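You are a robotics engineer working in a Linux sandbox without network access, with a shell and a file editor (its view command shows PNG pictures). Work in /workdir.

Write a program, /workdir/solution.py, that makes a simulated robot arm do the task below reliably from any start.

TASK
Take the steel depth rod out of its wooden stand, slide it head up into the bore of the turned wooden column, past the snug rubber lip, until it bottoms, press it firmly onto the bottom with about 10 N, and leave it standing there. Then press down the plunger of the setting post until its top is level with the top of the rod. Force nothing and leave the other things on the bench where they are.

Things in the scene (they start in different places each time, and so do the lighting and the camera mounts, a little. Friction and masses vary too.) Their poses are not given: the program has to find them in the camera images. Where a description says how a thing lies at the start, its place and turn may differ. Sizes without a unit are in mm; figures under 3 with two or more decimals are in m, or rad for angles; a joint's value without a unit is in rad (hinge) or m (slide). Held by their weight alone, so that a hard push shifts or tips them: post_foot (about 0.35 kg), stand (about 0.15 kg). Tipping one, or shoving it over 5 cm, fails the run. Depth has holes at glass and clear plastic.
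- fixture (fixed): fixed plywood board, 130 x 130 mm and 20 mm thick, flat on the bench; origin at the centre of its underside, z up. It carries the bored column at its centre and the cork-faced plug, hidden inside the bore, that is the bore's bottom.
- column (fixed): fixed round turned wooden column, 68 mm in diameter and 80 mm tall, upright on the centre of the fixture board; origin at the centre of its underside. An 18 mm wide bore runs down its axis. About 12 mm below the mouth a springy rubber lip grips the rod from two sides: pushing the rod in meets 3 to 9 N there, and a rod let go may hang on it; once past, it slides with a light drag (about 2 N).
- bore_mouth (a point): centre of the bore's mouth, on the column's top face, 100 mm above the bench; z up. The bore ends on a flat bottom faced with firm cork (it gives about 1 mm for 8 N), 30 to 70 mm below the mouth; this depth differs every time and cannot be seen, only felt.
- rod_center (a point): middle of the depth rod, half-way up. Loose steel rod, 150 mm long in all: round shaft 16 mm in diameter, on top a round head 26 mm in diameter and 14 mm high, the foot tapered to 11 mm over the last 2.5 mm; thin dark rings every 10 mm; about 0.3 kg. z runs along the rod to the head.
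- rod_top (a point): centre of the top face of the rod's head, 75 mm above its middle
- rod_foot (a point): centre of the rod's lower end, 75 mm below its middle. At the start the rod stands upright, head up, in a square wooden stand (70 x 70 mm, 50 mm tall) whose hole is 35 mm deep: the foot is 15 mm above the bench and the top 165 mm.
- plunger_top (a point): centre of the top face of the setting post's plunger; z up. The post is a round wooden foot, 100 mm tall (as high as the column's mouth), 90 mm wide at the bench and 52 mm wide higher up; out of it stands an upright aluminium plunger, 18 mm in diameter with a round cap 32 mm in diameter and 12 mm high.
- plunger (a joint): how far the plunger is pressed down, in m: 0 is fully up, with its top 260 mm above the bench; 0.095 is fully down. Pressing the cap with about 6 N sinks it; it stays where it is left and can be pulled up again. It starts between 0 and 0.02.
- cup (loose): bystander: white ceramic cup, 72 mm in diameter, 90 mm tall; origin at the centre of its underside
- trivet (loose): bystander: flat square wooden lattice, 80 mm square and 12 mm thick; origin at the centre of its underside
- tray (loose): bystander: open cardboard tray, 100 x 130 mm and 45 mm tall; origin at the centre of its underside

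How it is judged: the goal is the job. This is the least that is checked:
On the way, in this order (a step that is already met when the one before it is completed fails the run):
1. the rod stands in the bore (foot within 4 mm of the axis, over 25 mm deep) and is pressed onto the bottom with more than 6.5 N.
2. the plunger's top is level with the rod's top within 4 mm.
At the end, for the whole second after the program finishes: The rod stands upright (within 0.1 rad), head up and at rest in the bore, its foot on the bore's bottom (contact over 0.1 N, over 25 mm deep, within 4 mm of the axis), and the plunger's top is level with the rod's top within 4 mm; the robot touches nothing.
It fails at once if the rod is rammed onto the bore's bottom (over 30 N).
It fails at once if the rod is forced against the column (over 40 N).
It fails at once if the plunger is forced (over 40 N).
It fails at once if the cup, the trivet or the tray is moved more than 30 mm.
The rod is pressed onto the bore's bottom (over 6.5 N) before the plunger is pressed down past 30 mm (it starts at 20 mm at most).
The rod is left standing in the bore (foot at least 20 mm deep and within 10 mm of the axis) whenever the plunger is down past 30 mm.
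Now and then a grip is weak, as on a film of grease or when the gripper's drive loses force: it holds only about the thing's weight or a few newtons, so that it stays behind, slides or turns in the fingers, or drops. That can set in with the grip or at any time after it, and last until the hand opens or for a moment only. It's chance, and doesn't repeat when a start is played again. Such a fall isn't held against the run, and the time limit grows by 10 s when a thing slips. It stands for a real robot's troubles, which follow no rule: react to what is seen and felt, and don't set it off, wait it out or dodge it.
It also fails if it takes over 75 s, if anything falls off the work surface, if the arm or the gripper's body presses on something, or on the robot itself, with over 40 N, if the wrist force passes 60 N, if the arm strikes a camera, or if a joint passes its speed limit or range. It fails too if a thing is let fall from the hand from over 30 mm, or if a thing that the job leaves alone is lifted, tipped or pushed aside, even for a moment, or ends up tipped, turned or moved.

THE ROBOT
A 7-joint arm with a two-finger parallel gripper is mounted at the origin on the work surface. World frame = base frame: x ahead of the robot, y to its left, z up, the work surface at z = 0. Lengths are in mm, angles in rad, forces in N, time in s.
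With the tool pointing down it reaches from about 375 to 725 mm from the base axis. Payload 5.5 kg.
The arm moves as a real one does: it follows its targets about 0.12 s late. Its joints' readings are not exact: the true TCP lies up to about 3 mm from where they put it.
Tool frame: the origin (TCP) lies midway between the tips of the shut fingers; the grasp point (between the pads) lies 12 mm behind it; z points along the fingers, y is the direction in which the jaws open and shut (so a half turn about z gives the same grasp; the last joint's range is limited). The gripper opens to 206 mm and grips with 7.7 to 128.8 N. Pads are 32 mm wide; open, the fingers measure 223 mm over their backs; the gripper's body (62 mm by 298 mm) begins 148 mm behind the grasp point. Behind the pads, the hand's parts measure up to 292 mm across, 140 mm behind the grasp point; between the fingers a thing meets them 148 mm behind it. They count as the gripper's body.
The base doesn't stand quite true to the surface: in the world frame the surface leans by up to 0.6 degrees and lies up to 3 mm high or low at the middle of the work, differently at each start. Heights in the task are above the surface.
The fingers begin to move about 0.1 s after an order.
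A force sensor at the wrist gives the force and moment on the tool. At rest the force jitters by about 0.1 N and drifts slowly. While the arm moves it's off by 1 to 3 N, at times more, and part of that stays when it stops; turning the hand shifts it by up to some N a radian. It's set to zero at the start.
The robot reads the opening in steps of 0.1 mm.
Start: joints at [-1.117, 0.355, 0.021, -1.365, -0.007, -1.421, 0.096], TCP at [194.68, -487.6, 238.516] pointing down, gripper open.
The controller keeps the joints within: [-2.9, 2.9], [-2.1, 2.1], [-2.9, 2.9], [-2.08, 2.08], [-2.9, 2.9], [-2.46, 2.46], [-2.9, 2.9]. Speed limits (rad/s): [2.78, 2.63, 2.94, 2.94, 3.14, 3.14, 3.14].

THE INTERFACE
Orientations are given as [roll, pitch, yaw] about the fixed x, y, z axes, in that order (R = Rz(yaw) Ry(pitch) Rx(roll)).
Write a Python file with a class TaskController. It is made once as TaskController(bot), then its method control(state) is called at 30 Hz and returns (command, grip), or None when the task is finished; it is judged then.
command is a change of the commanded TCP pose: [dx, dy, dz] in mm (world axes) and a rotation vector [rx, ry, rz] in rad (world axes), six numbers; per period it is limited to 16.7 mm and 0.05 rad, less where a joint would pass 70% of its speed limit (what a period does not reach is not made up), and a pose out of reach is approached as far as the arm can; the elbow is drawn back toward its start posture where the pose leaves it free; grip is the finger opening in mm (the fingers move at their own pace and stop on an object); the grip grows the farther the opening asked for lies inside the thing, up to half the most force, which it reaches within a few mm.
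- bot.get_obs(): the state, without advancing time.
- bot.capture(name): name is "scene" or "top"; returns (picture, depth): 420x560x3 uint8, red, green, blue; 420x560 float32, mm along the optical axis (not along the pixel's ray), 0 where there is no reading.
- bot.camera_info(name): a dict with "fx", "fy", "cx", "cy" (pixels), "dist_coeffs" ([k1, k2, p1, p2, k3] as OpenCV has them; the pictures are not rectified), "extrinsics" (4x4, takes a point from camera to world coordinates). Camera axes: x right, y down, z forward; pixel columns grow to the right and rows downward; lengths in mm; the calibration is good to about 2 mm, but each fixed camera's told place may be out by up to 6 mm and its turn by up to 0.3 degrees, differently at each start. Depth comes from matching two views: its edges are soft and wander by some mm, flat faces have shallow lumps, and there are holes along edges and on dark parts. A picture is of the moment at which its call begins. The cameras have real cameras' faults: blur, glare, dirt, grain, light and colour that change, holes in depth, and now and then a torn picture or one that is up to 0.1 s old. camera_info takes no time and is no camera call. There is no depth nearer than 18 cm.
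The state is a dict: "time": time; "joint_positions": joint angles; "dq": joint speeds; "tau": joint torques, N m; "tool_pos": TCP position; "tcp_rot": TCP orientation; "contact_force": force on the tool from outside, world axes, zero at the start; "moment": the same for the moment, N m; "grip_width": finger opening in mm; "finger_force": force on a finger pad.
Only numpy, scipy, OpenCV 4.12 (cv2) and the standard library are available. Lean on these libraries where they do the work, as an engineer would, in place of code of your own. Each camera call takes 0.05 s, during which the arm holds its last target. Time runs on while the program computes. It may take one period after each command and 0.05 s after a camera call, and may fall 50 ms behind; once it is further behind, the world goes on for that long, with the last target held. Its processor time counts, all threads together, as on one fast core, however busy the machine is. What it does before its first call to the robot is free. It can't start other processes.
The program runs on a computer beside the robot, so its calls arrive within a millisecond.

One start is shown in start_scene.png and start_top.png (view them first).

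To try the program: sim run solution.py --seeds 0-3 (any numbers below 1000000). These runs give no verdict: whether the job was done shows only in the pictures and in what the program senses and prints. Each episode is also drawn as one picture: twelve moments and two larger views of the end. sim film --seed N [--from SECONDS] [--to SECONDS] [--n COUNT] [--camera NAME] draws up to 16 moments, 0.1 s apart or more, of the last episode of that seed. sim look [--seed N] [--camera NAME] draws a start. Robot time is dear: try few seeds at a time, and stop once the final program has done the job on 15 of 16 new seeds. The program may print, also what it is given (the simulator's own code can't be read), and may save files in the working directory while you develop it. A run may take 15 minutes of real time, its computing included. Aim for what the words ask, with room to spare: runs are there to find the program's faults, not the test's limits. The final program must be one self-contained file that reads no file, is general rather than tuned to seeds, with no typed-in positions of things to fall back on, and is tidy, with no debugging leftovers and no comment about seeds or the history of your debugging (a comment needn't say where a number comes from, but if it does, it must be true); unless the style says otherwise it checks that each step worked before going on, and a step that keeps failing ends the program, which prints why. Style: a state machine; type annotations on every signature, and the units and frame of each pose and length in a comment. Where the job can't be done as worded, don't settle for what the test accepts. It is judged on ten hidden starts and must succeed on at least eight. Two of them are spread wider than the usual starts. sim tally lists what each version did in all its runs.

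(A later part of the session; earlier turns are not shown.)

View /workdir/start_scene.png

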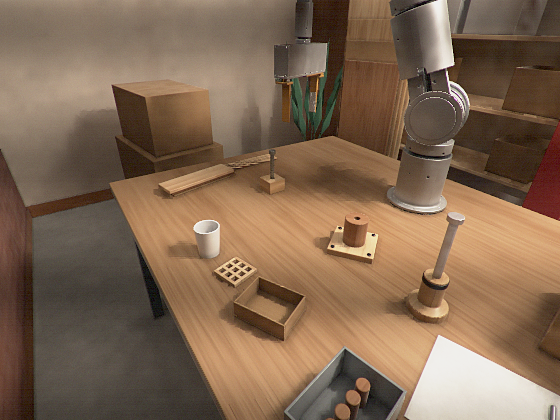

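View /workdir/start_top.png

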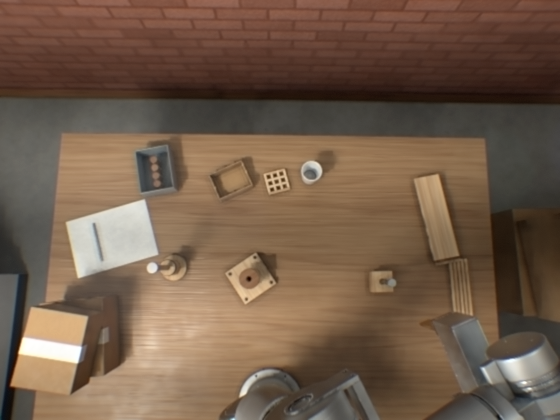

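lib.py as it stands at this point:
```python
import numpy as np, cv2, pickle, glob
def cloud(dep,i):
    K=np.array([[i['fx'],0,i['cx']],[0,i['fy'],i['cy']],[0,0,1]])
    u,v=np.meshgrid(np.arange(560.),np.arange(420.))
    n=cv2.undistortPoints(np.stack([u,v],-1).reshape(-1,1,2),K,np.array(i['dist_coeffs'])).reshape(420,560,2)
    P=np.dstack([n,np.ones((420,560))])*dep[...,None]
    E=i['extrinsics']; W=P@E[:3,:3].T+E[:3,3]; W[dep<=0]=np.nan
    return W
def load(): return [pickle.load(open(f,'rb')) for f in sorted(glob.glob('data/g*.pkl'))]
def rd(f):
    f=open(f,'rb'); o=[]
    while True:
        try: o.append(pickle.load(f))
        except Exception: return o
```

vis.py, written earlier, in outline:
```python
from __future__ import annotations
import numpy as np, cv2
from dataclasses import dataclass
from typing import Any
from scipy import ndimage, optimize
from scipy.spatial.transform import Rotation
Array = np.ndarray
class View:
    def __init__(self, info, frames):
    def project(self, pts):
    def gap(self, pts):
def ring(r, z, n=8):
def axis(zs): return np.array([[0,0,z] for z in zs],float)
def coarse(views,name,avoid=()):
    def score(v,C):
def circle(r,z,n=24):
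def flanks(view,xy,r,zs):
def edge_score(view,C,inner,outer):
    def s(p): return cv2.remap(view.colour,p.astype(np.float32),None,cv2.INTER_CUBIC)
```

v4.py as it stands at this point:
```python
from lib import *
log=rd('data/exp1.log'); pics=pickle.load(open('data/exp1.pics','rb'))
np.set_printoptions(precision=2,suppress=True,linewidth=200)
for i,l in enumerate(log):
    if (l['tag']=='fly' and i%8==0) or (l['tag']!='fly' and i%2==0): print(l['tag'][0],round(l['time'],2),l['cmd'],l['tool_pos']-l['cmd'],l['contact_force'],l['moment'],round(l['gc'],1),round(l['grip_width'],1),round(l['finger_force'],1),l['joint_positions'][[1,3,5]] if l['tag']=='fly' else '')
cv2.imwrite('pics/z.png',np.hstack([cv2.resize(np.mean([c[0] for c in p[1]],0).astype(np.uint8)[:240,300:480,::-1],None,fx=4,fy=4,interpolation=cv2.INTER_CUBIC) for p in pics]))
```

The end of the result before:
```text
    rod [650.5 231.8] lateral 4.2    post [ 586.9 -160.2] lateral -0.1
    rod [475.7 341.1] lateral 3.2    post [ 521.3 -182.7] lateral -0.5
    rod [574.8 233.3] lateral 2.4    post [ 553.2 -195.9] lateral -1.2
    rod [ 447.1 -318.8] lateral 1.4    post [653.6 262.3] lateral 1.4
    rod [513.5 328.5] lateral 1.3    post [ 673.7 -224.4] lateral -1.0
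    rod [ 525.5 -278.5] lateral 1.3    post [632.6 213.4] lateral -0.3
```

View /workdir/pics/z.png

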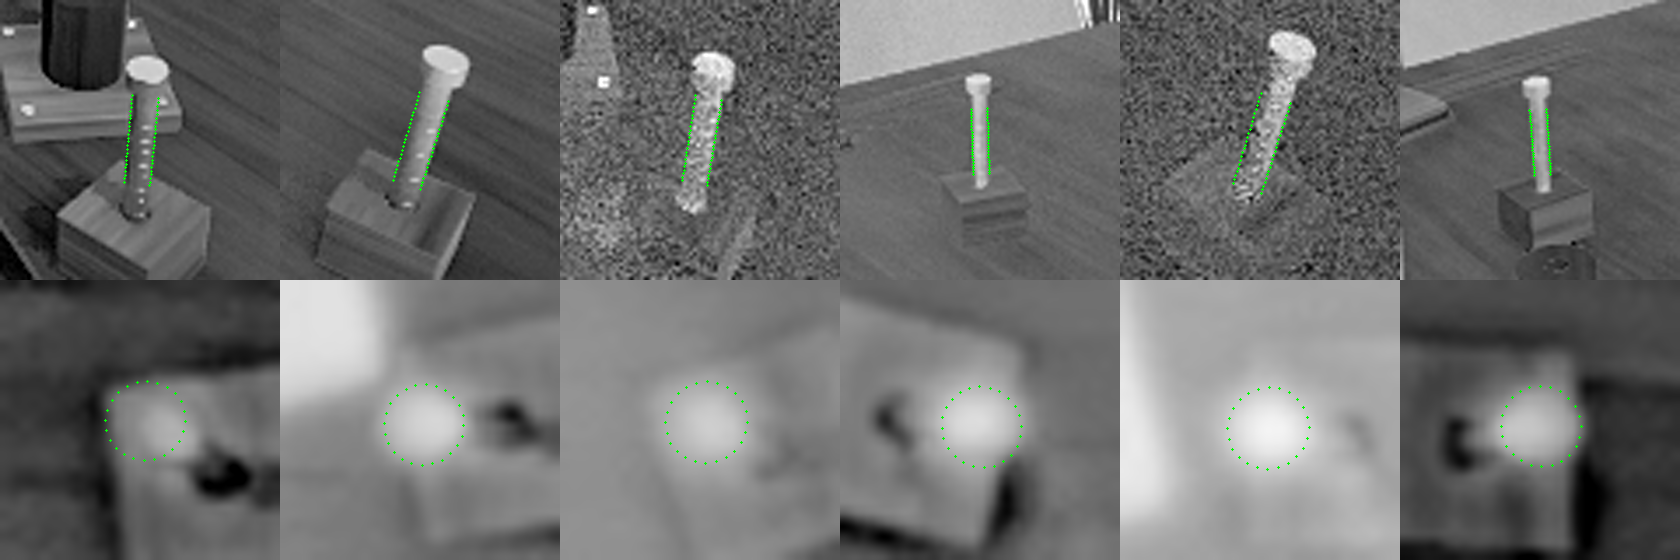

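```bash
cd /workdir; cat > v8.py <<'E'
from lib import *
from vis import *
np.set_printoptions(precision=1,suppress=True)
def square(a):
    t=np.linspace(-28,28,8); o=[];
    R=Rotation.from_euler('z',a+np.arange(4)*np.pi/2).as_matrix()
    f=lambda h:np.vstack([np.c_[np.full(8,h),t,np.full(8,50)]@r.T for r in R])
    return f(35),f(36)
rows=[]
for d in load():
    V=[View(d[n+'_i'],d[n]) for n in('scene','top')]
    av=[];R={};row=[]
    for n in SH:
        b,s,s2,o=coarse(V,n,av); av.append(b); R[n]=[]
        for v,(p,q) in zip(V,o):
            G=np.mgrid[-12:12.1:.5,-12:12.1:.5].reshape(2,-1).T+p; C=np.c_[G,np.zeros(len(G))]
            if n=='post': continue
            i,ou=outline(v,n,p); sc=edge_score(v,C,i,ou)
            R[n].append(G[sc.argmax()])
            if n=='rod':
                A=np.radians(np.arange(0,90,3)); S=np.array([edge_score(v,C,*square(a)) for a in A]); ia,ig=np.unravel_index(S.argmax(),S.shape)
                R.setdefault('sq',[]).append(G[ig]); T=S+sc*.7; ia,ig=np.unravel_index(T.argmax(),S.shape); R.setdefault('both',[]).append(G[ig]); f=G[ig]; i=np.vstack([i,square(A[ia])[0]])
                px=v.project(np.r_[f,0]+i)[0]; c=np.round((px.max(0)+px.min(0))/2).astype(int); h=50 if v is V[0] else 20; k=280/(2*h)
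                im=cv2.resize(v.colour[c[1]-h:c[1]+h,c[0]-h:c[0]+h,::-1].astype(np.uint8),(280,280),interpolation=cv2.INTER_CUBIC)
                for u in (px-c+h+.5)*k-.5: cv2.circle(im,tuple(np.round(u).astype(int)),1,(0,255,0),-1)
                row.append(im)
    for n in('rod','sq','both'):
        print(n,R[n][0]-R['column'][0],R[n][1]-R['column'][1],end='  ')
    print()
    rows.append(np.vstack(row))
cv2.imwrite('pics/z.png',np.hstack(rows))
E
python3 v8.py
```

View /workdir/pics/z.png

```text
rod [113.7 162.5] [ 97.9 146.2]  sq [114.2 161. ] [112.4 161.2]  both [113.2 162. ] [112.4 160.7]  
rod [-47.9 289.2] [-49.2 293.2]  sq [-49.4 288.2] [-49.2 292.2]  both [-49.4 288.7] [-49.2 292.7]  
rod [ 68.1 228. ] [ 57.2 213.2]  sq [ 66.6 226.5] [ 66.2 229.2]  both [ 66.6 227. ] [ 66.2 230.7]  
rod [-152.3 -374.2] [-164.2 -391.7]  sq [-162.8 -390.2] [-163.2 -392.7]  both [-162.3 -389.2] [-163.7 -392.7]  
rod [-125.4  296.6] [-125.8  296.3]  sq [-126.4  296.1] [-124.8  298.3]  both [-126.4  296.1] [-124.8  298.3]  
rod [-116.8 -204.7] [-118.7 -203.2]  sq [-117.8 -207.2] [-119.2 -203.2]  both [-117.8 -206.7] [-118.7 -203.2]
```

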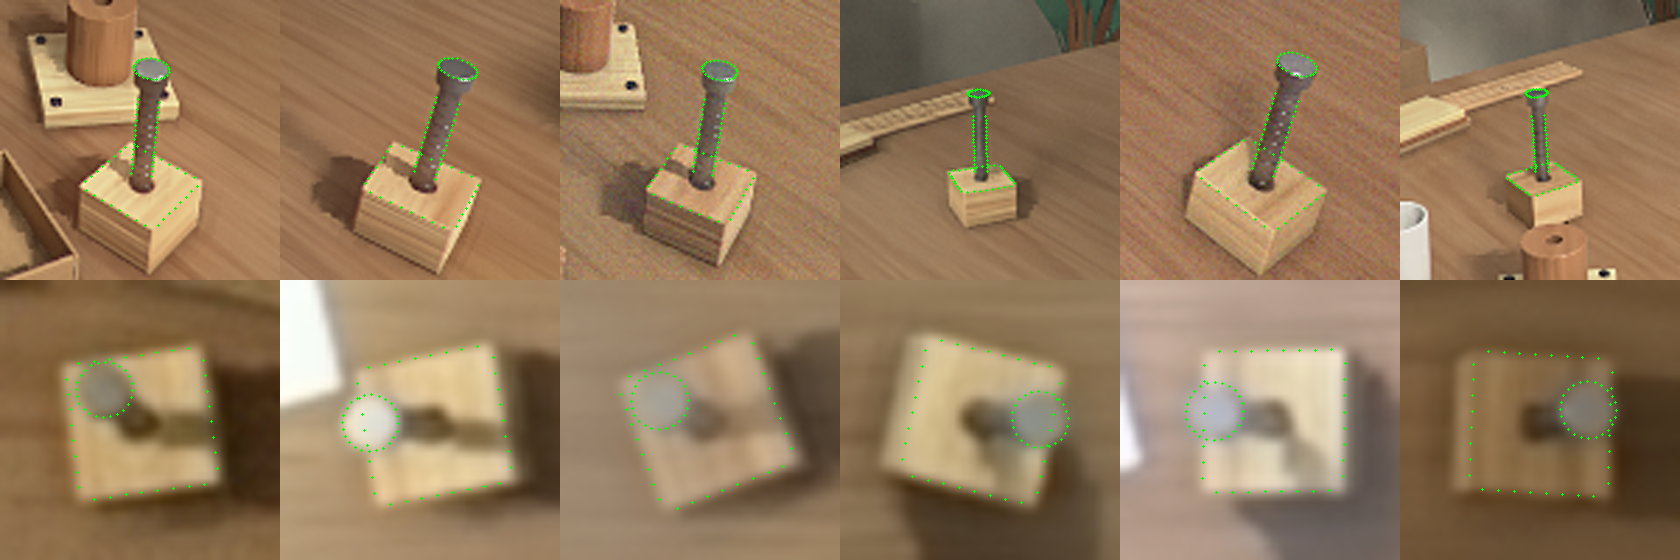

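```bash
cd /workdir; cat > solution.py <<'E'
"""Stand the depth rod in the column's bore, then set the post's plunger level with it.

The cameras find the things; touching the fixed column then ties the cameras to the arm.

Units: mm, rad, N, s. Frames:
  base   the robot's own frame, in which its state and commands are given
  bench  the base frame levelled to the work surface: z is the height above that surface
  tool   origin at the TCP, z along the fingers, y along the jaws' travel
Every position and orientation is in the bench frame unless its comment says otherwise.
"""
from __future__ import annotations

from collections import Counter, deque
from dataclasses import dataclass
from enum import Enum, auto
from typing import Any, Callable, Generator, Iterable

import cv2
import numpy as np
from scipy import ndimage
from scipy.spatial.transform import Rotation

Array = np.ndarray
Motion = Generator[None, None, Any]  # yields once per control period

PERIOD = 1 / 30  # s
UP = np.array([0.0, 0.0, 1.0])

# The things (mm; heights above the bench).
MOUTH_Z = 100.0
COLUMN_RADIUS = 34.0
BORE_RADIUS = 9.0
BORE_DEPTH_MIN, BORE_DEPTH_MAX = 30.0, 70.0  # below the mouth
ROD_LENGTH = 150.0
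SHAFT_RADIUS = 8.0
HEAD_RADIUS = 13.0
STAND_Z = 50.0
STAND_HALF_WIDTH = 35.0
ROD_TOP_IN_STAND_Z = 165.0
PLUNGER_UP_Z = 260.0

# The robot (mm).
SHOULDER_Z = 333.0
WRIST_TO_TCP = 469.0
WRIST_REACH = 790.0  # shoulder to wrist, leaving the elbow a little bent
PAD_HALF_WIDTH = 16.0

# The plan.
TRAVEL_Z = PLUNGER_UP_Z + 20.0  # mm, TCP height that clears everything
GRIP_DEPTH = 60.0  # mm from the rod's top down to the TCP
GRIP_OPENING = 24.0  # mm asked for on the head: a moderate grip
RELEASE_OPENING = 44.0  # mm
PRESS_FORCE = 9.0  # N on the rod's top; its weight less the lip's drag adds about 1 N
MAX_VISITS = 4  # a state entered more often than this keeps failing


class Failure(Exception):
    """The job cannot go on; the message says why."""


# ---------------------------------------------------------------- geometry


def at(xy: Array, z: float) -> Array:
    """The point at height z (mm) over xy (mm)."""
    return np.array([xy[0], xy[1], z], float)


def heading(angle: float) -> Array:
    """The horizontal unit vector at the angle (rad) from the x axis."""
    return np.array([np.cos(angle), np.sin(angle), 0.0])


def bearing(vector: Array) -> float:
    """The angle (rad) of a vector about z."""
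    return float(np.arctan2(vector[1], vector[0]))


def fold(angle: float) -> float:
    """The angle (rad) brought within a quarter turn of zero by half turns."""
    return (angle + np.pi / 2) % np.pi - np.pi / 2


def pointing_down(yaw: float) -> Rotation:
    """Tool orientation with the fingers down and tool x at the yaw (rad)."""
    return Rotation.from_euler("xyz", [np.pi, 0.0, yaw])


def levelling(slope: Array) -> Rotation:
    """The turn that levels a plane of slope (dz/dx, dz/dy)."""
    return Rotation.align_vectors([UP], [[-slope[0], -slope[1], 1.0]])[0]


def ring(radius: float, z: float, count: int = 8) -> Array:
    """Points (mm) on a circle about the z axis."""
    return np.array([radius * heading(a) + z * UP for a in np.arange(count) * 2 * np.pi / count])


def on_axis(heights: Iterable[float]) -> Array:
    """Points (mm) on the z axis."""
    return np.outer(list(heights), UP)


def grid(centre: Array, reach: float, step: float) -> Array:
    """Points (mm) on a horizontal square grid about the centre."""
    ticks = np.arange(-reach, reach + step / 2, step)
    return centre + np.stack(np.meshgrid(ticks, ticks, [0.0]), -1).reshape(-1, 3)


# ---------------------------------------------------------------- vision


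@dataclass(frozen=True)
class Shape:
    """Probe points (mm, from the centre of its underside) by which depth tells a thing."""

    name: str
    top: tuple[float, float]  # mm, heights between which its top is seen
    solid: Array  # points on or just inside it
    empty: Array  # points in the air around it


POST = Shape(
    "post", (225, 275),
    np.vstack([on_axis(range(120, 245, 20)), ring(7, 245, 4), ring(36, 22), ring(18, 98, 4)]),
    np.vstack([ring(45, 150), ring(45, 230), on_axis([300, 320])]))
ROD_IN_STAND = Shape(
    "rod in its stand", (140, 180),
    np.vstack([on_axis(range(70, 165, 15)), ring(5, 163, 4), ring(24, STAND_Z)]),
    np.vstack([ring(40, 100), ring(40, 160), on_axis([200, 215, 230])]))
COLUMN = Shape(
    "column", (88, 115),
    np.vstack([ring(16, MOUTH_Z), ring(25, MOUTH_Z), ring(54, 20)]),
    np.vstack([ring(58, 90), on_axis([140, 160, 180])]))


class Camera:
    """A fixed camera: its pose and its latest picture."""

    def __init__(self, bot: Any, name: str) -> None:
        self.bot, self.name = bot, name
        info = bot.camera_info(name)
        self.matrix = np.array([[info["fx"], 0, info["cx"]], [0, info["fy"], info["cy"]], [0, 0, 1]])
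        self.distortion = np.asarray(info["dist_coeffs"], float)
        pose = np.asarray(info["extrinsics"], float)
        self.axes, self.eye = pose[:3, :3], pose[:3, 3]  # mm, base frame until levelled
        self.shoot(5)
        rows, columns = np.indices(self.depth.shape, dtype=np.float32)
        pixels = np.dstack([columns, rows]).reshape(-1, 1, 2)
        rays = cv2.undistortPoints(pixels, self.matrix, self.distortion).reshape(-1, 2)
        self.rays = np.c_[rays, np.ones(len(rays))]  # camera frame, z = 1
        self.slope = self._level()

    def shoot(self, count: int = 3) -> None:
        """Take the median of several pictures, which drops grain and torn or stale ones."""
        pictures, depths = zip(*(self.bot.capture(self.name) for _ in range(count)))
        self.colour = np.median(pictures, axis=0).astype(np.float32)
        depth = np.ma.median(np.ma.masked_equal(depths, 0), axis=0)
        self.depth = depth.filled(np.nan)  # mm along the optical axis

    def _level(self) -> Array:
        """Move into the bench frame by the surface seen; return that surface's slope."""
        points = self.cloud()
        points = points[abs(points[:, 2]) < 30][::3]
        terms = np.c_[points[:, :2], np.ones(len(points))]
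        keep = np.ones(len(points), bool)
        for _ in range(6):
            plane = np.linalg.lstsq(terms[keep], points[keep, 2], rcond=None)[0]
            misfit = points[:, 2] - terms @ plane
            keep = abs(misfit) < 2.5 * misfit[keep].std()
        turn = levelling(plane[:2]).as_matrix()
        self.axes, self.eye = turn @ self.axes, turn @ (self.eye - plane[2] * UP)
        return plane[:2]

    def cloud(self) -> Array:
        """The points seen (mm) in the arm's working area."""
        points = (self.rays * self.depth.reshape(-1, 1)) @ self.axes.T + self.eye
        reach = np.hypot(points[:, 0], points[:, 1])
        return points[(points[:, 0] > 150) & (reach > 300) & (reach < 800)]

    def project(self, points: Array) -> tuple[Array, Array]:
        """Pixels (column, row) and depths (mm) of points."""
        local = (points - self.eye) @ self.axes
        pixels = cv2.projectPoints(
            local.reshape(-1, 3), np.zeros(3), np.zeros(3), self.matrix, self.distortion)[0]
        return pixels.reshape(*points.shape[:-1], 2), local[..., 2]

    def gap(self, points: Array) -> Array:
        """How far behind each point the surface seen lies (mm); NaN where there is no depth."""
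        pixels, depth = self.project(points)
        rows_columns = [pixels[..., 1], pixels[..., 0]]
        return ndimage.map_coordinates(self.depth, rows_columns, order=0, cval=np.nan) - depth

    def depth_fit(self, shape: Shape, places: Array) -> Array:
        """How well the depth bears out the shape at each place (mm); 1 at best."""
        solid, empty = self.gap(places[:, None] + shape.solid), self.gap(places[:, None] + shape.empty)
        return (abs(solid) < 18).mean(1) - (solid > 25).mean(1) - 2 * (abs(empty) < 15).mean(1)

    def contrast(self, points: Array, normals: Array) -> Array:
        """Edge strength at points (mm; candidates x samples) across the samples' normals."""
        pixels = self.project(points)[0]
        middle = points.mean(0)
        across = self.project(middle + normals)[0] - self.project(middle)[0]
        across *= 0.8 / np.linalg.norm(across, axis=-1, keepdims=True)
        sides = [cv2.remap(self.colour, (pixels + s * across).astype(np.float32), None, cv2.INTER_CUBIC)
                 for s in (1, -1)]
        return np.sqrt(np.linalg.norm(sides[0] - sides[1], axis=-1))

    def sideways(self, place: Array) -> Array:
        """The horizontal unit vector across the line of sight to the place (mm)."""
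        return heading(bearing(place - self.eye) + np.pi / 2)

    def top_of(self, place: Array, radius: float, below: float) -> float | None:
        """Height (mm) of the top of what stands within the radius of the place, under a ceiling."""
        points = self.cloud()
        near = np.linalg.norm(points[:, :2] - place[:2], axis=1) < radius
        heights = np.sort(points[near & (points[:, 2] < below), 2])
        return float(np.median(heights[-15:])) if len(heights) >= 15 else None


Outline = list[tuple[Array, Array]]  # edge points (mm, from a thing's place) and their normals


def circle(radius: float, z: float) -> Outline:
    """A horizontal round edge (mm)."""
    return [(ring(radius, z, 24), ring(1, 0, 24))]


def square(half_width: float, z: float, angle: float) -> Outline:
    """A horizontal square edge (mm), turned by the angle (rad)."""
    along = np.linspace(-0.8, 0.8, 8) * half_width
    return [(half_width * heading(a) + np.outer(along, heading(a + np.pi / 2)) + z * UP,
             np.tile(heading(a), (8, 1))) for a in angle + np.arange(4) * np.pi / 2]


def flanks(camera: Camera, place: Array, radius: float, low: float, high: float) -> Outline:
    """The sides of an upright cylinder between two heights (mm); none if seen from above."""
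    if np.linalg.norm((place - camera.eye)[:2]) < 0.5 * camera.eye[2]:
        return []
    axis, side = on_axis(np.linspace(low, high, 12)), camera.sideways(place)
    return [(axis + s * radius * side, np.tile(s * side, (12, 1))) for s in (1, -1)]


def fit_outline(camera: Camera, guess: Array, outlines: list[Outline]) -> Array:
    """The place (mm) near the guess where one of the outlines best lies on the picture's edges."""

    def best(outline: Outline, places: Array) -> tuple[float, Array]:
        points, normals = (np.vstack(part) for part in zip(*outline))
        scores = camera.contrast(places[:, None] + points, normals).mean(1)
        return scores.max(), places[scores.argmax()]

    rough = [best(outline, grid(guess, 12, 2)) for outline in outlines]
    choice = int(np.argmax([score for score, _ in rough]))
    return best(outlines[choice], grid(rough[choice][1], 3, 0.4))[1]


def find(cameras: list[Camera], shape: Shape, taken: list[Array]) -> list[Array] | None:
    """Each camera's rough place (mm) for the shape, away from places already taken."""
    points = np.vstack([camera.cloud() for camera in cameras])
    points = points[(points[:, 2] > shape.top[0]) & (points[:, 2] < shape.top[1])]
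    places = np.unique(np.round(points * [1, 1, 0] / 8), axis=0) * 8
    for other in taken:
        places = places[np.linalg.norm(places - other, axis=1) > 70]
    if not len(places):
        return None
    scores = sum(camera.depth_fit(shape, places) for camera in cameras)
    if scores.max() < 0.6:
        return None
    nearby = grid(places[scores.argmax()], 20, 2)
    fits = [camera.depth_fit(shape, nearby) for camera in cameras]
    return [np.average(nearby, axis=0, weights=np.maximum(fit - fit.max() + 0.15, 0)) for fit in fits]


def fit_column(camera: Camera, guess: Array) -> Array:
    """The column's place (mm) in one camera."""
    outline = (circle(BORE_RADIUS, MOUTH_Z) + circle(COLUMN_RADIUS, MOUTH_Z)
               + flanks(camera, guess, COLUMN_RADIUS, 25, 95))
    return fit_outline(camera, guess, [outline])


def fit_stand(camera: Camera, guess: Array) -> Array:
    """The place (mm) of the stand with the rod in it, in one camera."""
    rod = circle(HEAD_RADIUS, ROD_TOP_IN_STAND_Z) + flanks(camera, guess, SHAFT_RADIUS, 60, 135)
    angles = np.radians(np.arange(0, 90, 4))
    return fit_outline(camera, guess, [rod + square(STAND_HALF_WIDTH, STAND_Z, a) for a in angles])


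def fit_post(camera: Camera, guess: Array) -> Array:
    """The post's place (mm) in one camera."""
    foot = circle(45, 15) + circle(26, MOUTH_Z) + flanks(camera, guess, 9, 115, 215)
    return fit_outline(camera, guess, [foot + circle(16, z) for z in range(240, 261, 4)])


def see_held_foot(camera: Camera, tcp: Array, pad: Array) -> Array | None:
    """The foot (mm) of a rod hanging from the TCP (mm), or None if it is hidden.

    The pads leave the rod free only in their own plane, which holds the unit vector `pad`.
    """
    points = camera.cloud() - tcp
    near = (abs(points @ pad) < 35) & (abs(points @ np.cross(UP, pad)) < 14)
    drops = np.sort(-points[near & (points[:, 2] < -10) & (points[:, 2] > MOUTH_Z + 8 - tcp[2]), 2])
    if len(drops) < 60:
        return None
    length = float(np.median(drops[-8:]))  # mm from the TCP down to the foot
    shifts = np.mgrid[-12:12.1:1, -30:30.1:0.5].reshape(2, -1).T  # mm along `pad`: at TCP, at foot
    share = np.linspace(0.1, 0.92, 24)
    axes = (tcp + (shifts @ [1 - share, share])[..., None] * pad - np.outer(share, length * UP))
    side = camera.sideways(tcp)
    edges = sum(camera.contrast(axes + s * SHAFT_RADIUS * side, np.tile(side, (24, 1))) for s in (1, -1))
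    on_rod = abs(camera.gap(axes)) < 20
    choice = (edges * (0.5 + 0.5 * on_rod)).mean(1).argmax()
    if on_rod[choice].mean() < 0.6:
        return None
    return tcp + shifts[choice, 1] * pad - length * UP


# ---------------------------------------------------------------- arm


class Arm:
    """The arm's goal and readings in the bench frame, and its basic motions."""

    def __init__(self, state: dict[str, Any]) -> None:
        self.to_base = Rotation.identity()  # turn from the bench frame to the base frame
        self.origin = np.zeros(3)  # mm, the bench frame's origin in the base frame
        self.forces: deque[Array] = deque(maxlen=6)  # N, the latest wrist forces
        self.read(state)
        self.opening = self.width  # mm, the opening asked for
        self.adopt_reading()

    def read(self, state: dict[str, Any]) -> None:
        """Take in the robot's state."""
        self.state = state
        self.width = float(state["grip_width"])  # mm
        self.pad_force = float(state["finger_force"])  # N
        self.forces.append(np.asarray(state["contact_force"], float))

    @property
    def tcp(self) -> Array:
        """The TCP's measured position (mm)."""
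        return self.to_base.inv().apply(self.state["tool_pos"] - self.origin)

    @property
    def turn(self) -> Rotation:
        """The tool's measured orientation."""
        return self.to_base.inv() * Rotation.from_euler("xyz", self.state["tcp_rot"])

    def force(self, samples: int = 2) -> Array:
        """The wrist force (N) averaged over the latest samples."""
        return np.mean(list(self.forces)[-samples:], axis=0)

    def adopt_reading(self) -> None:
        """Take the measured pose as the goal and as the pose last sent; for an arm at rest."""
        self.goal, self.goal_turn = self.tcp, self.turn  # mm
        self.sent = np.array(self.state["tool_pos"], float)  # mm, base frame
        self.sent_turn = self.to_base * self.turn  # base frame

    def place_bench(self, to_base: Rotation, origin: Array) -> None:
        """Redefine the bench frame (origin in mm, base frame) without moving the arm."""
        change = to_base.inv() * self.to_base
        self.goal = change.apply(self.goal) + to_base.inv().apply(self.origin - origin)
        self.goal_turn = change * self.goal_turn
        self.to_base, self.origin = to_base, origin

    def lean(self) -> Rotation:
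        """The outward lean of the tool that keeps the goal within the arm's reach."""
        wrist = self.goal - self.goal_turn.apply(UP) * WRIST_TO_TCP
        room = np.sqrt(max(WRIST_REACH**2 - (wrist[2] - SHOULDER_Z) ** 2, 0.0))
        excess = max(np.hypot(*wrist[:2]) - room, 0.0)
        return Rotation.from_rotvec(heading(bearing(wrist) - np.pi / 2) * excess / WRIST_TO_TCP)

    def command(self) -> tuple[Array, float]:
        """The step (mm and rad, base frame) to the goal, and the opening (mm)."""
        target = self.to_base.apply(self.goal) + self.origin
        target_turn = self.to_base * self.lean() * self.goal_turn
        step = np.r_[target - self.sent, (target_turn * self.sent_turn.inv()).as_rotvec()]
        self.sent, self.sent_turn = target, target_turn
        return step, self.opening

    def wait(self, seconds: float) -> Motion:
        """Hold the goal."""
        for _ in range(round(seconds / PERIOD)):
            yield

    def glide(self, goal: Array, turn: Rotation | None = None, speed: float = 400.0) -> Motion:
        """Move smoothly through free space to the goal (mm) at up to the speed (mm/s)."""
        start, start_turn, calm = self.goal, self.goal_turn, self.force()
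        swing = np.zeros(3) if turn is None else (turn * start_turn.inv()).as_rotvec()
        distance = np.linalg.norm(goal - start)
        seconds = max(1.5 * distance / speed, np.sqrt(distance / 250), 1.1 * np.linalg.norm(swing))
        for time in np.linspace(0, 1, int(seconds / PERIOD) + 2)[1:]:
            share = time * time * (3 - 2 * time)
            self.goal = start + share * (goal - start)
            self.goal_turn = Rotation.from_rotvec(share * swing) * start_turn
            yield
            if np.linalg.norm(self.force() - calm) > 20:
                self.goal = self.tcp
                yield
                raise Failure("the hand met something in its way")

    def settle(self) -> Motion:
        """Let the arm arrive, and make up motion that its speed limits have cut short."""
        for _ in range(3):
            yield from self.wait(0.3)
            skew = (self.lean() * self.goal_turn * self.turn.inv()).magnitude()
            if np.linalg.norm(self.goal - self.tcp) < 4 and skew < 0.012:
                return
            goal, turn = self.goal, self.goal_turn
            yield from self.wait(0.3)
            self.adopt_reading()
            yield from self.glide(goal, turn)
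        raise Failure(f"the arm cannot reach {self.goal.round()}")

    def travel(self, goal: Array, turn: Rotation, height: float = TRAVEL_Z) -> Motion:
        """Rise to the height (mm), cross over the goal (mm) and settle there at that height."""
        yield from self.glide(at(self.goal, max(height, self.goal[2])))
        yield from self.glide(at(goal, height), turn)
        yield from self.settle()

    def set_opening(self, opening: float) -> Motion:
        """Open or close the empty fingers to the opening (mm)."""
        self.opening = opening
        for _ in range(round(1.5 / PERIOD)):
            if abs(self.width - opening) < 3:
                return
            yield
        raise Failure("the fingers are blocked")

    def touch_down(self, floor: float, speed: float) -> Generator[None, None, float | None]:
        """Sink at the speed (mm/s) until the fingertips touch; return that height (mm)."""
        calm = self.force(4)
        while self.goal[2] > floor:
            self.goal = self.goal - speed * PERIOD * UP
            yield
            if self.pad_force > 0.4 or self.force(1)[2] - calm[2] > 4:
                self.goal = at(self.goal, self.tcp[2])
                return float(self.tcp[2])
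        return None


# ---------------------------------------------------------------- the job


class State(Enum):
    SURVEY = auto()
    FEEL_COLUMN = auto()
    GRIP_ROD = auto()
    CARRY_ROD = auto()
    ENTER_BORE = auto()
    SLIDE_HOME = auto()
    FIND_ROD = auto()
    PRESS_ROD = auto()
    SET_PLUNGER = auto()
    CHECK = auto()
    DONE = auto()


Step = Generator[None, None, State]  # a state's work; returns the next state


class TaskController:
    """The state machine: each state does one step, checks it and names the next state."""

    def __init__(self, bot: Any) -> None:
        self.bot = bot
        self.arm = Arm(bot.get_obs())
        self.state = State.SURVEY
        self.cameras: list[Camera] = []  # the oblique one first
        self.seen: dict[str, list[Array]] = {}  # mm, each thing's place according to each camera
        self.column = self.stand = self.post = np.zeros(3)  # mm, places on the bench
        self.foot = np.zeros(3)  # mm, from the TCP to the held rod's foot
        self.hanging = np.zeros(3)  # N, wrist force with the rod hanging free
        self.rod_top = 0.0  # mm, height of the top of the rod in the bore
        self.job = self.run()

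    def control(self, state: dict[str, Any]) -> tuple[Array, float] | None:
        """One control period: the step (mm, rad; base frame) and opening (mm), or None at the end."""
        self.arm.read(state)
        try:
            next(self.job)
        except StopIteration:
            return None
        except Failure as failure:
            print(f"Stopped in {self.state.name}: {failure}")
            return None
        return self.arm.command()

    def run(self) -> Motion:
        """Run the states until the job is done or one of them keeps failing."""
        visits: Counter[State] = Counter()
        while self.state is not State.DONE:
            visits[self.state] += 1
            if visits[self.state] > MAX_VISITS:
                raise Failure(f"the step did not work in {MAX_VISITS} tries")
            step: Callable[[], Step] = getattr(self, self.state.name.lower())
            self.state = yield from step()

    def holding(self) -> bool:
        """Whether the rod's head is between the pads."""
        return abs(self.arm.width - 2 * HEAD_RADIUS) < 1.3

    def rod_turn(self, place: Array) -> Rotation:
        """Tool orientation for holding the rod at the place (mm), the pads facing the camera.

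        The jaws stay near square to the arm: turned along it, the hand can hit the forearm.
        """
        facing = fold(bearing(self.cameras[0].sideways(place)) - bearing(place))
        return pointing_down(bearing(place) + np.clip(facing, -0.45, 0.45))

    def survey(self) -> Step:
        """Find the bench's surface, the post, the rod and the column."""
        yield
        self.cameras = [Camera(self.bot, name) for name in ("scene", "top")]
        taken: list[Array] = []
        for shape, fit in ((POST, fit_post), (ROD_IN_STAND, fit_stand), (COLUMN, fit_column)):
            guesses = find(self.cameras, shape, taken)
            if guesses is None:
                print(f"The {shape.name} is not to be seen")
                return State.SURVEY
            self.seen[shape.name] = [fit(camera, guess) for camera, guess in zip(self.cameras, guesses)]
            taken.append(np.mean(self.seen[shape.name], axis=0))
        self.post, self.stand, self.column = taken
        to_base = levelling(np.mean([camera.slope for camera in self.cameras], axis=0)).inv()
        self.arm.place_bench(to_base, -to_base.apply(self.column)[2] * UP)
        return State.FEEL_COLUMN

    def feel_column(self) -> Step:
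        """Touch the column's top and two of its sides, and correct the cameras by the result."""
        arm = self.arm
        # The hand is wide enough to reach the plunger, so the jaws are set askew to the post.
        square_on = bearing(self.column)
        middle = square_on + fold(bearing(self.post - self.column) + np.pi / 2 - square_on)
        yaws = sorted((middle - np.pi / 4, middle + np.pi / 4), key=lambda yaw: abs(yaw - square_on))
        arm.opening = 30.0
        yield from arm.travel(self.column, pointing_down(square_on))
        yield from arm.glide(at(self.column, MOUTH_Z + 9), pointing_down(yaws[0]))
        yield from arm.wait(0.3)
        top = yield from arm.touch_down(MOUTH_Z - 12, 4.0)
        if top is None:
            print("The column's top was not felt")
            yield from arm.glide(at(arm.goal, TRAVEL_Z), pointing_down(square_on))
            return State.FEEL_COLUMN
        arm.place_bench(arm.to_base, arm.origin + (top - MOUTH_Z) * UP)
        arm.goal = arm.goal + 1.5 * UP
        for yaw in yaws:
            yield from arm.glide(at(self.column, MOUTH_Z + (6 if yaw == yaws[0] else 18)))
            arm.opening = 2 * COLUMN_RADIUS + 32
            yield from arm.glide(arm.goal, pointing_down(yaw))
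            yield from arm.set_opening(arm.opening)
            yield from arm.glide(at(self.column, MOUTH_Z - 9))
            self.column = yield from self.pinch_column(heading(yaw + np.pi / 2))
        yield from arm.glide(at(arm.goal, MOUTH_Z + 20))
        shifts = [self.column - seen for seen in self.seen[COLUMN.name]]
        for camera, shift in zip(self.cameras, shifts):
            camera.eye = camera.eye + shift
        self.stand = np.mean(np.add(self.seen[ROD_IN_STAND.name], shifts), axis=0)
        self.post = np.mean(np.add(self.seen[POST.name], shifts), axis=0)
        return State.GRIP_ROD

    def pinch_column(self, jaw: Array) -> Generator[None, None, Array]:
        """Close along `jaw` until a pad touches the column; return its corrected place (mm)."""
        arm = self.arm
        arm.opening = 2 * COLUMN_RADIUS + 22
        yield from arm.wait(0.2)
        calm = arm.force(3)
        while arm.pad_force < 0.8:
            if arm.opening < 2 * COLUMN_RADIUS - 6:
                raise Failure("the column is not between the fingers")
            arm.opening -= 16 * PERIOD
            yield
        slack = arm.width / 2 - COLUMN_RADIUS  # mm between the TCP and the column's axis
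        centre = arm.tcp @ jaw
        arm.opening = 2 * COLUMN_RADIUS + 32
        yield
        centre -= np.sign((arm.force() - calm) @ jaw) * slack
        yield from arm.wait(0.15)
        return self.column + (centre - self.column @ jaw) * jaw

    def grip_rod(self) -> Step:
        """Grip the rod's head, and check by its weight that it comes up."""
        arm = self.arm
        grip = at(self.stand, ROD_TOP_IN_STAND_Z - GRIP_DEPTH)
        yield from arm.set_opening(RELEASE_OPENING + 10)
        if np.linalg.norm((arm.goal - grip)[:2]) > 5:
            yield from arm.travel(grip, self.rod_turn(grip), ROD_TOP_IN_STAND_Z + 25)
        yield from arm.glide(grip, speed=200)
        arm.opening = 2 * HEAD_RADIUS + 10
        yield from arm.wait(0.4)
        empty = arm.force(4)
        yield from self.close_on_head()
        if not self.holding():
            print("The fingers closed beside the rod")
            return State.FIND_ROD
        yield from arm.glide(grip + 18 * UP)
        yield from arm.wait(0.4)
        if (empty - arm.force(5))[2] < 1.5:
            print("The rod stayed behind in its stand")
            yield from arm.glide(grip, speed=60)
            return State.GRIP_ROD
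        return State.CARRY_ROD

    def close_on_head(self) -> Motion:
        """Close the fingers gently on the rod's head."""
        while self.arm.opening > GRIP_OPENING:
            self.arm.opening = max(self.arm.opening - 30 * PERIOD, GRIP_OPENING)
            yield
        yield from self.arm.wait(0.3)

    def carry_rod(self) -> Step:
        """Bring the rod over the bore and see where its foot hangs."""
        arm = self.arm
        height = MOUTH_Z + ROD_LENGTH + 3  # clears the column however far the rod slides down
        turn = self.rod_turn(self.column)
        yield from arm.travel(self.column, turn, height)
        if not self.holding():
            print("The rod slipped out of the fingers")
            return State.FIND_ROD
        self.cameras[0].shoot()
        yield
        foot = see_held_foot(self.cameras[0], arm.tcp, turn.apply([1, 0, 0]))
        self.foot = (GRIP_DEPTH - ROD_LENGTH) * UP
        self.dbg = None if foot is None else foot - arm.tcp
        if foot is not None:
            seen = foot - arm.tcp
            self.foot = at(seen, self.foot[2] if abs(seen[2] - self.foot[2]) < 5 else seen[2])
        return State.ENTER_BORE

    def sink(self, speed: float) -> Generator[None, None, float]:
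        """Lower the rod for one period at the speed (mm/s), giving way to side forces.

        Returns the upward force (N) on the rod.
        """
        push = self.arm.force() - self.hanging
        side = push * [1, 1, 0]
        excess = max(1 - 1.5 / max(np.linalg.norm(side), 1e-6), 0.0) * side
        self.arm.goal = self.arm.goal + (np.clip(0.5 * excess, -4, 4) - speed * UP) * PERIOD
        yield
        return float((self.arm.force() - self.hanging)[2])

    def depth(self) -> float:
        """How far the held rod's foot is below the mouth (mm), unless it has slid."""
        return MOUTH_Z - (self.arm.tcp + self.foot)[2]

    def enter_bore(self) -> Step:
        """Feel for the mouth with the rod's foot, trying ever farther from where it should be."""
        arm = self.arm
        pad, jaw = arm.goal_turn.apply([[1, 0, 0], [0, 1, 0]])
        tries = [(0, 0), (4, 0), (-4, 0), (0, 4), (0, -4), (8, 0), (-8, 0)]  # mm along pad and jaw
        for number, (along, across) in enumerate(tries):
            above = at(self.column, MOUTH_Z + (5 if number == 0 else 3)) - self.foot
            yield from arm.glide(above + along * pad + across * jaw, speed=200)
            yield from arm.wait(0.3)
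            self.hanging = arm.force(4)
            resistance = 0.0
            while resistance < 6 and self.holding():
                resistance = yield from self.sink(4.5)
                if self.depth() > 6:
                    return State.SLIDE_HOME
            if not self.holding():
                print("The rod slipped out of the fingers")
                return State.FIND_ROD
            arm.goal = at(arm.goal, arm.tcp[2] + 2)
            yield from arm.wait(0.2)
        print("The rod's foot did not find the bore")
        return State.CARRY_ROD

    def slide_home(self) -> Step:
        """Push the rod past the lip until it meets the bottom, and let go."""
        arm = self.arm
        while self.depth() < BORE_DEPTH_MIN - 6:
            if (yield from self.sink(12.0)) > 18:
                raise Failure("the rod jams in the bore")
        drag = 2.0
        while self.depth() < BORE_DEPTH_MAX + 6:
            if (yield from self.sink(10.0)) > drag + 3:
                break
        arm.goal = at(arm.goal, arm.tcp[2])
        yield from arm.wait(0.2)
        return State.FIND_ROD

    def find_rod(self) -> Step:
        """Let go, rise clear, and see where the rod is."""
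        arm = self.arm
        yield from arm.set_opening(RELEASE_OPENING)
        yield from arm.glide(at(arm.goal, PLUNGER_UP_Z))
        arm.opening = 0.0
        yield from arm.wait(0.1)
        self.cameras[0].shoot()
        yield
        top = self.cameras[0].top_of(self.column, 22, PLUNGER_UP_Z - 14)
        if top is None or top < MOUTH_Z + 50:
            raise Failure("the rod is lost")
        self.rod_top = top
        return State.PRESS_ROD

    def press_rod(self) -> Step:
        """Press the rod onto the bottom with the shut fingertips, and measure its top."""
        arm = self.arm
        yield from arm.glide(at(self.column, self.rod_top + 7), pointing_down(bearing(self.column)))
        yield from arm.wait(0.3)
        calm = arm.force(4)
        if (yield from arm.touch_down(self.rod_top - 15, 7.0)) is None:
            print("The rod's top was not felt")
            return State.FIND_ROD
        held = 0.0  # s for which the force has been right
        for _ in range(round(6 / PERIOD)):
            lack = PRESS_FORCE - (arm.force() - calm)[2]
            arm.goal = arm.goal - 0.35 * lack * PERIOD * UP
            held = held + PERIOD if abs(lack) < 1.2 else 0.0
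            if held > 0.4:
                break
            yield
        else:
            print("The rod does not stand firm")
            return State.FIND_ROD
        self.rod_top = arm.tcp[2] + PRESS_FORCE / 8 / 2
        yield from arm.glide(arm.goal + 2.5 * UP, speed=8)
        depth = MOUTH_Z + ROD_LENGTH - self.rod_top
        if not BORE_DEPTH_MIN - 3 < depth < BORE_DEPTH_MAX + 4:
            print(f"The rod stops {depth:.0f} mm deep, where the bottom cannot be")
            return State.FIND_ROD
        return State.SET_PLUNGER

    def set_plunger(self) -> Step:
        """Press the plunger down with the shut fingertips to the height of the rod's top."""
        arm = self.arm
        yield from arm.travel(self.post, pointing_down(bearing(self.post)), PLUNGER_UP_Z + 12)
        calm = arm.force(4)
        while True:
            # When the tool leans, the fingertips' edge lies lower than the TCP.
            left = arm.goal[2] - PAD_HALF_WIDTH * arm.lean().magnitude() - self.rod_top  # mm
            if left < 0.05:
                break
            arm.goal = arm.goal - min(np.clip(2.5 * left, 4, 25) * PERIOD, left) * UP
            yield
            if np.linalg.norm(arm.force() - calm) > 22:
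                yield from arm.glide(at(arm.goal, arm.tcp[2] + 10))
                print("The plunger does not give way")
                return State.SET_PLUNGER
        yield from arm.wait(0.2)
        return State.CHECK

    def check(self) -> Step:
        """Rise clear and see that the two tops are level."""
        arm = self.arm
        yield from arm.glide(at(arm.goal, self.rod_top + 50))
        yield from arm.wait(0.2)
        self.cameras[0].shoot()
        yield
        tops = [self.cameras[0].top_of(p, 22, self.rod_top + 35) for p in (self.column, self.post)]
        print("tops", tops, self.rod_top)
        return State.DONE
E
cat > devtail.py <<'E'

import pickle as _pk, time as _t, os as _os
_Base=TaskController
class _Bot:
    def __init__(s,b,o): s.b=b; s.o=o
    def get_obs(s): return s.b.get_obs()
    def camera_info(s,n): return s.b.camera_info(n)
    def capture(s,n):
        r=s.b.capture(n); _pk.dump(dict(cap=n,img=r,t=s.b.get_obs()['time'],info=s.b.camera_info(n)),s.o.f); return r
class TaskController(_Base):
    def __init__(s,bot):
        e=bot.camera_info('scene')['extrinsics']
        s.name='/workdir/data/r%d.log'%(_t.time_ns()//1000%10**10); s.f=open(s.name,'wb'); print(s.name)
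        super().__init__(_Bot(bot,s)); s.last=None; s.line=[]
        np.set_printoptions(precision=1,suppress=True)
    def control(s,st):
        r=super().control(st); a=s.arm
        if s.state!=s.last:
            x=''
            if s.state.name=='FEEL_COLUMN': x=f'post {s.post} stand {s.stand} col {s.column} slopes {[np.degrees(c.slope).round(2).tolist() for c in s.cameras]}'; s.c0=s.column
            if s.state.name=='GRIP_ROD': x=f'col corr {s.column-s.c0} camdiff '+str([np.subtract(*s.seen[k])-np.subtract(*s.seen['column']) for k in s.seen][:2])
            if s.state.name=='ENTER_BORE': x=f'foot {s.foot} seen {getattr(s,"dbg",None)} grip {a.pad_force:.1f} {a.width}'
            if s.state.name=='SLIDE_HOME': x=f'foot-col {a.tcp+s.foot-s.column}'
            if s.state.name in('PRESS_ROD','SET_PLUNGER'): x=f'top {s.rod_top:.1f}'
            if s.state.name=='FIND_ROD': x=f'tcp {a.tcp} tcp-col {a.tcp-s.column}'
            print(f"{st['time']:.1f} {s.state.name} {x}"); s.last=s.state
        _pk.dump(dict(st,state=s.state.name,goal=a.goal.copy(),tcp=a.tcp,op=a.opening,cams=[(c.axes,c.eye) for c in s.cameras],col=s.column,post=s.post,stand=s.stand),s.f); s.f.flush()
        return r
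E
cat > dev.sh <<'E'
cat solution.py devtail.py $2 > dev.py; sim run dev.py --seeds $1
E
cat > plot.py <<'E'
import sys; from lib import *
L=[l for l in rd(sys.argv[1]) if 'cap' not in l]
t0,t1=(float(sys.argv[2]),float(sys.argv[3])) if len(sys.argv)>2 else (0,99)
L=[l for l in L if t0<=l['time']<=t1]
T=np.array([l['time'] for l in L]); g=lambda k:np.array([l[k] for l in L]).reshape(len(L),-1)
panels=[('force',g('contact_force')),('pad',g('finger_force')),('err',np.clip(g('tcp')-g('goal'),-5,5)),('z',g('tcp')[:,2:]),('width',np.c_[g('grip_width'),g('op')].clip(0,110))]
W,H=1700,230; im=np.full((H*len(panels),W,3),255,np.uint8); X=50+(T-T[0])/(T[-1]-T[0])*(W-60)
for i,(n,d) in enumerate(panels):
    lo,hi=d.min()-.01,d.max()+.01; Y=lambda v:i*H+H-10-(v-lo)/(hi-lo)*(H-25)
    for v in np.linspace(lo,hi,6): cv2.line(im,(50,int(Y(v))),(W,int(Y(v))),(225,)*3); cv2.putText(im,'%.1f'%v,(0,int(Y(v))),0,.4,(0,0,0))
    for j in range(d.shape[1]): cv2.polylines(im,[np.c_[X,Y(d[:,j])].astype(np.int32)],False,[(0,0,255),(0,160,0),(255,0,0)][j],1,cv2.LINE_AA)
    cv2.putText(im,n,(60,i*H+25),0,.6,(0,0,0))
for k in range(1,len(L)):
    if L[k]['state']!=L[k-1]['state']: cv2.line(im,(int(X[k]),0),(int(X[k]),len(im)),(120,)*3); cv2.putText(im,L[k]['state'],(int(X[k]),12),0,.4,(0,0,0))
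    if int(T[k])!=int(T[k-1]): cv2.putText(im,str(int(T[k])),(int(X[k]),len(im)-1),0,.35,(0,0,0))
cv2.imwrite('pics/plot.png',im)
E
sh dev.sh 0; python3 plot.py $(ls -t data/r*.log|head -1)
```

View /workdir/pics/plot.png

```text
seed 0: ran (20.2 s, 0.38 s of it while the program computed)
  peaks (forces smoothed over 0.04 s; joint_speed as a share of its limit): {'wrist_N': 9.77, 'joint_speed': 0.56}
  printed:
    /workdir/data/r4865154738.log
    0.0 SURVEY 
    0.0 FEEL_COLUMN post [ 551.4 -188.2    0. ] stand [571.7 233.6   0. ] col [505.1   4.7   0. ] slopes [[-0.09, 0.64], [0.01, 0.43]]
    13.4 GRIP_ROD col corr [3.  2.8 0. ] camdiff [array([3.8, 5.4, 0. ]), array([ 0.4, -2.2,  0. ])]
    The fingers closed beside the rod
    17.6 FIND_ROD tcp [574.9 236.  104.8] tcp-col [ 66.8 228.5 104.8]
    Stopped in FIND_ROD: the rod is lost
seed 0 drawn, picture: /workdir/pics/film_10_0.png
1 run
```

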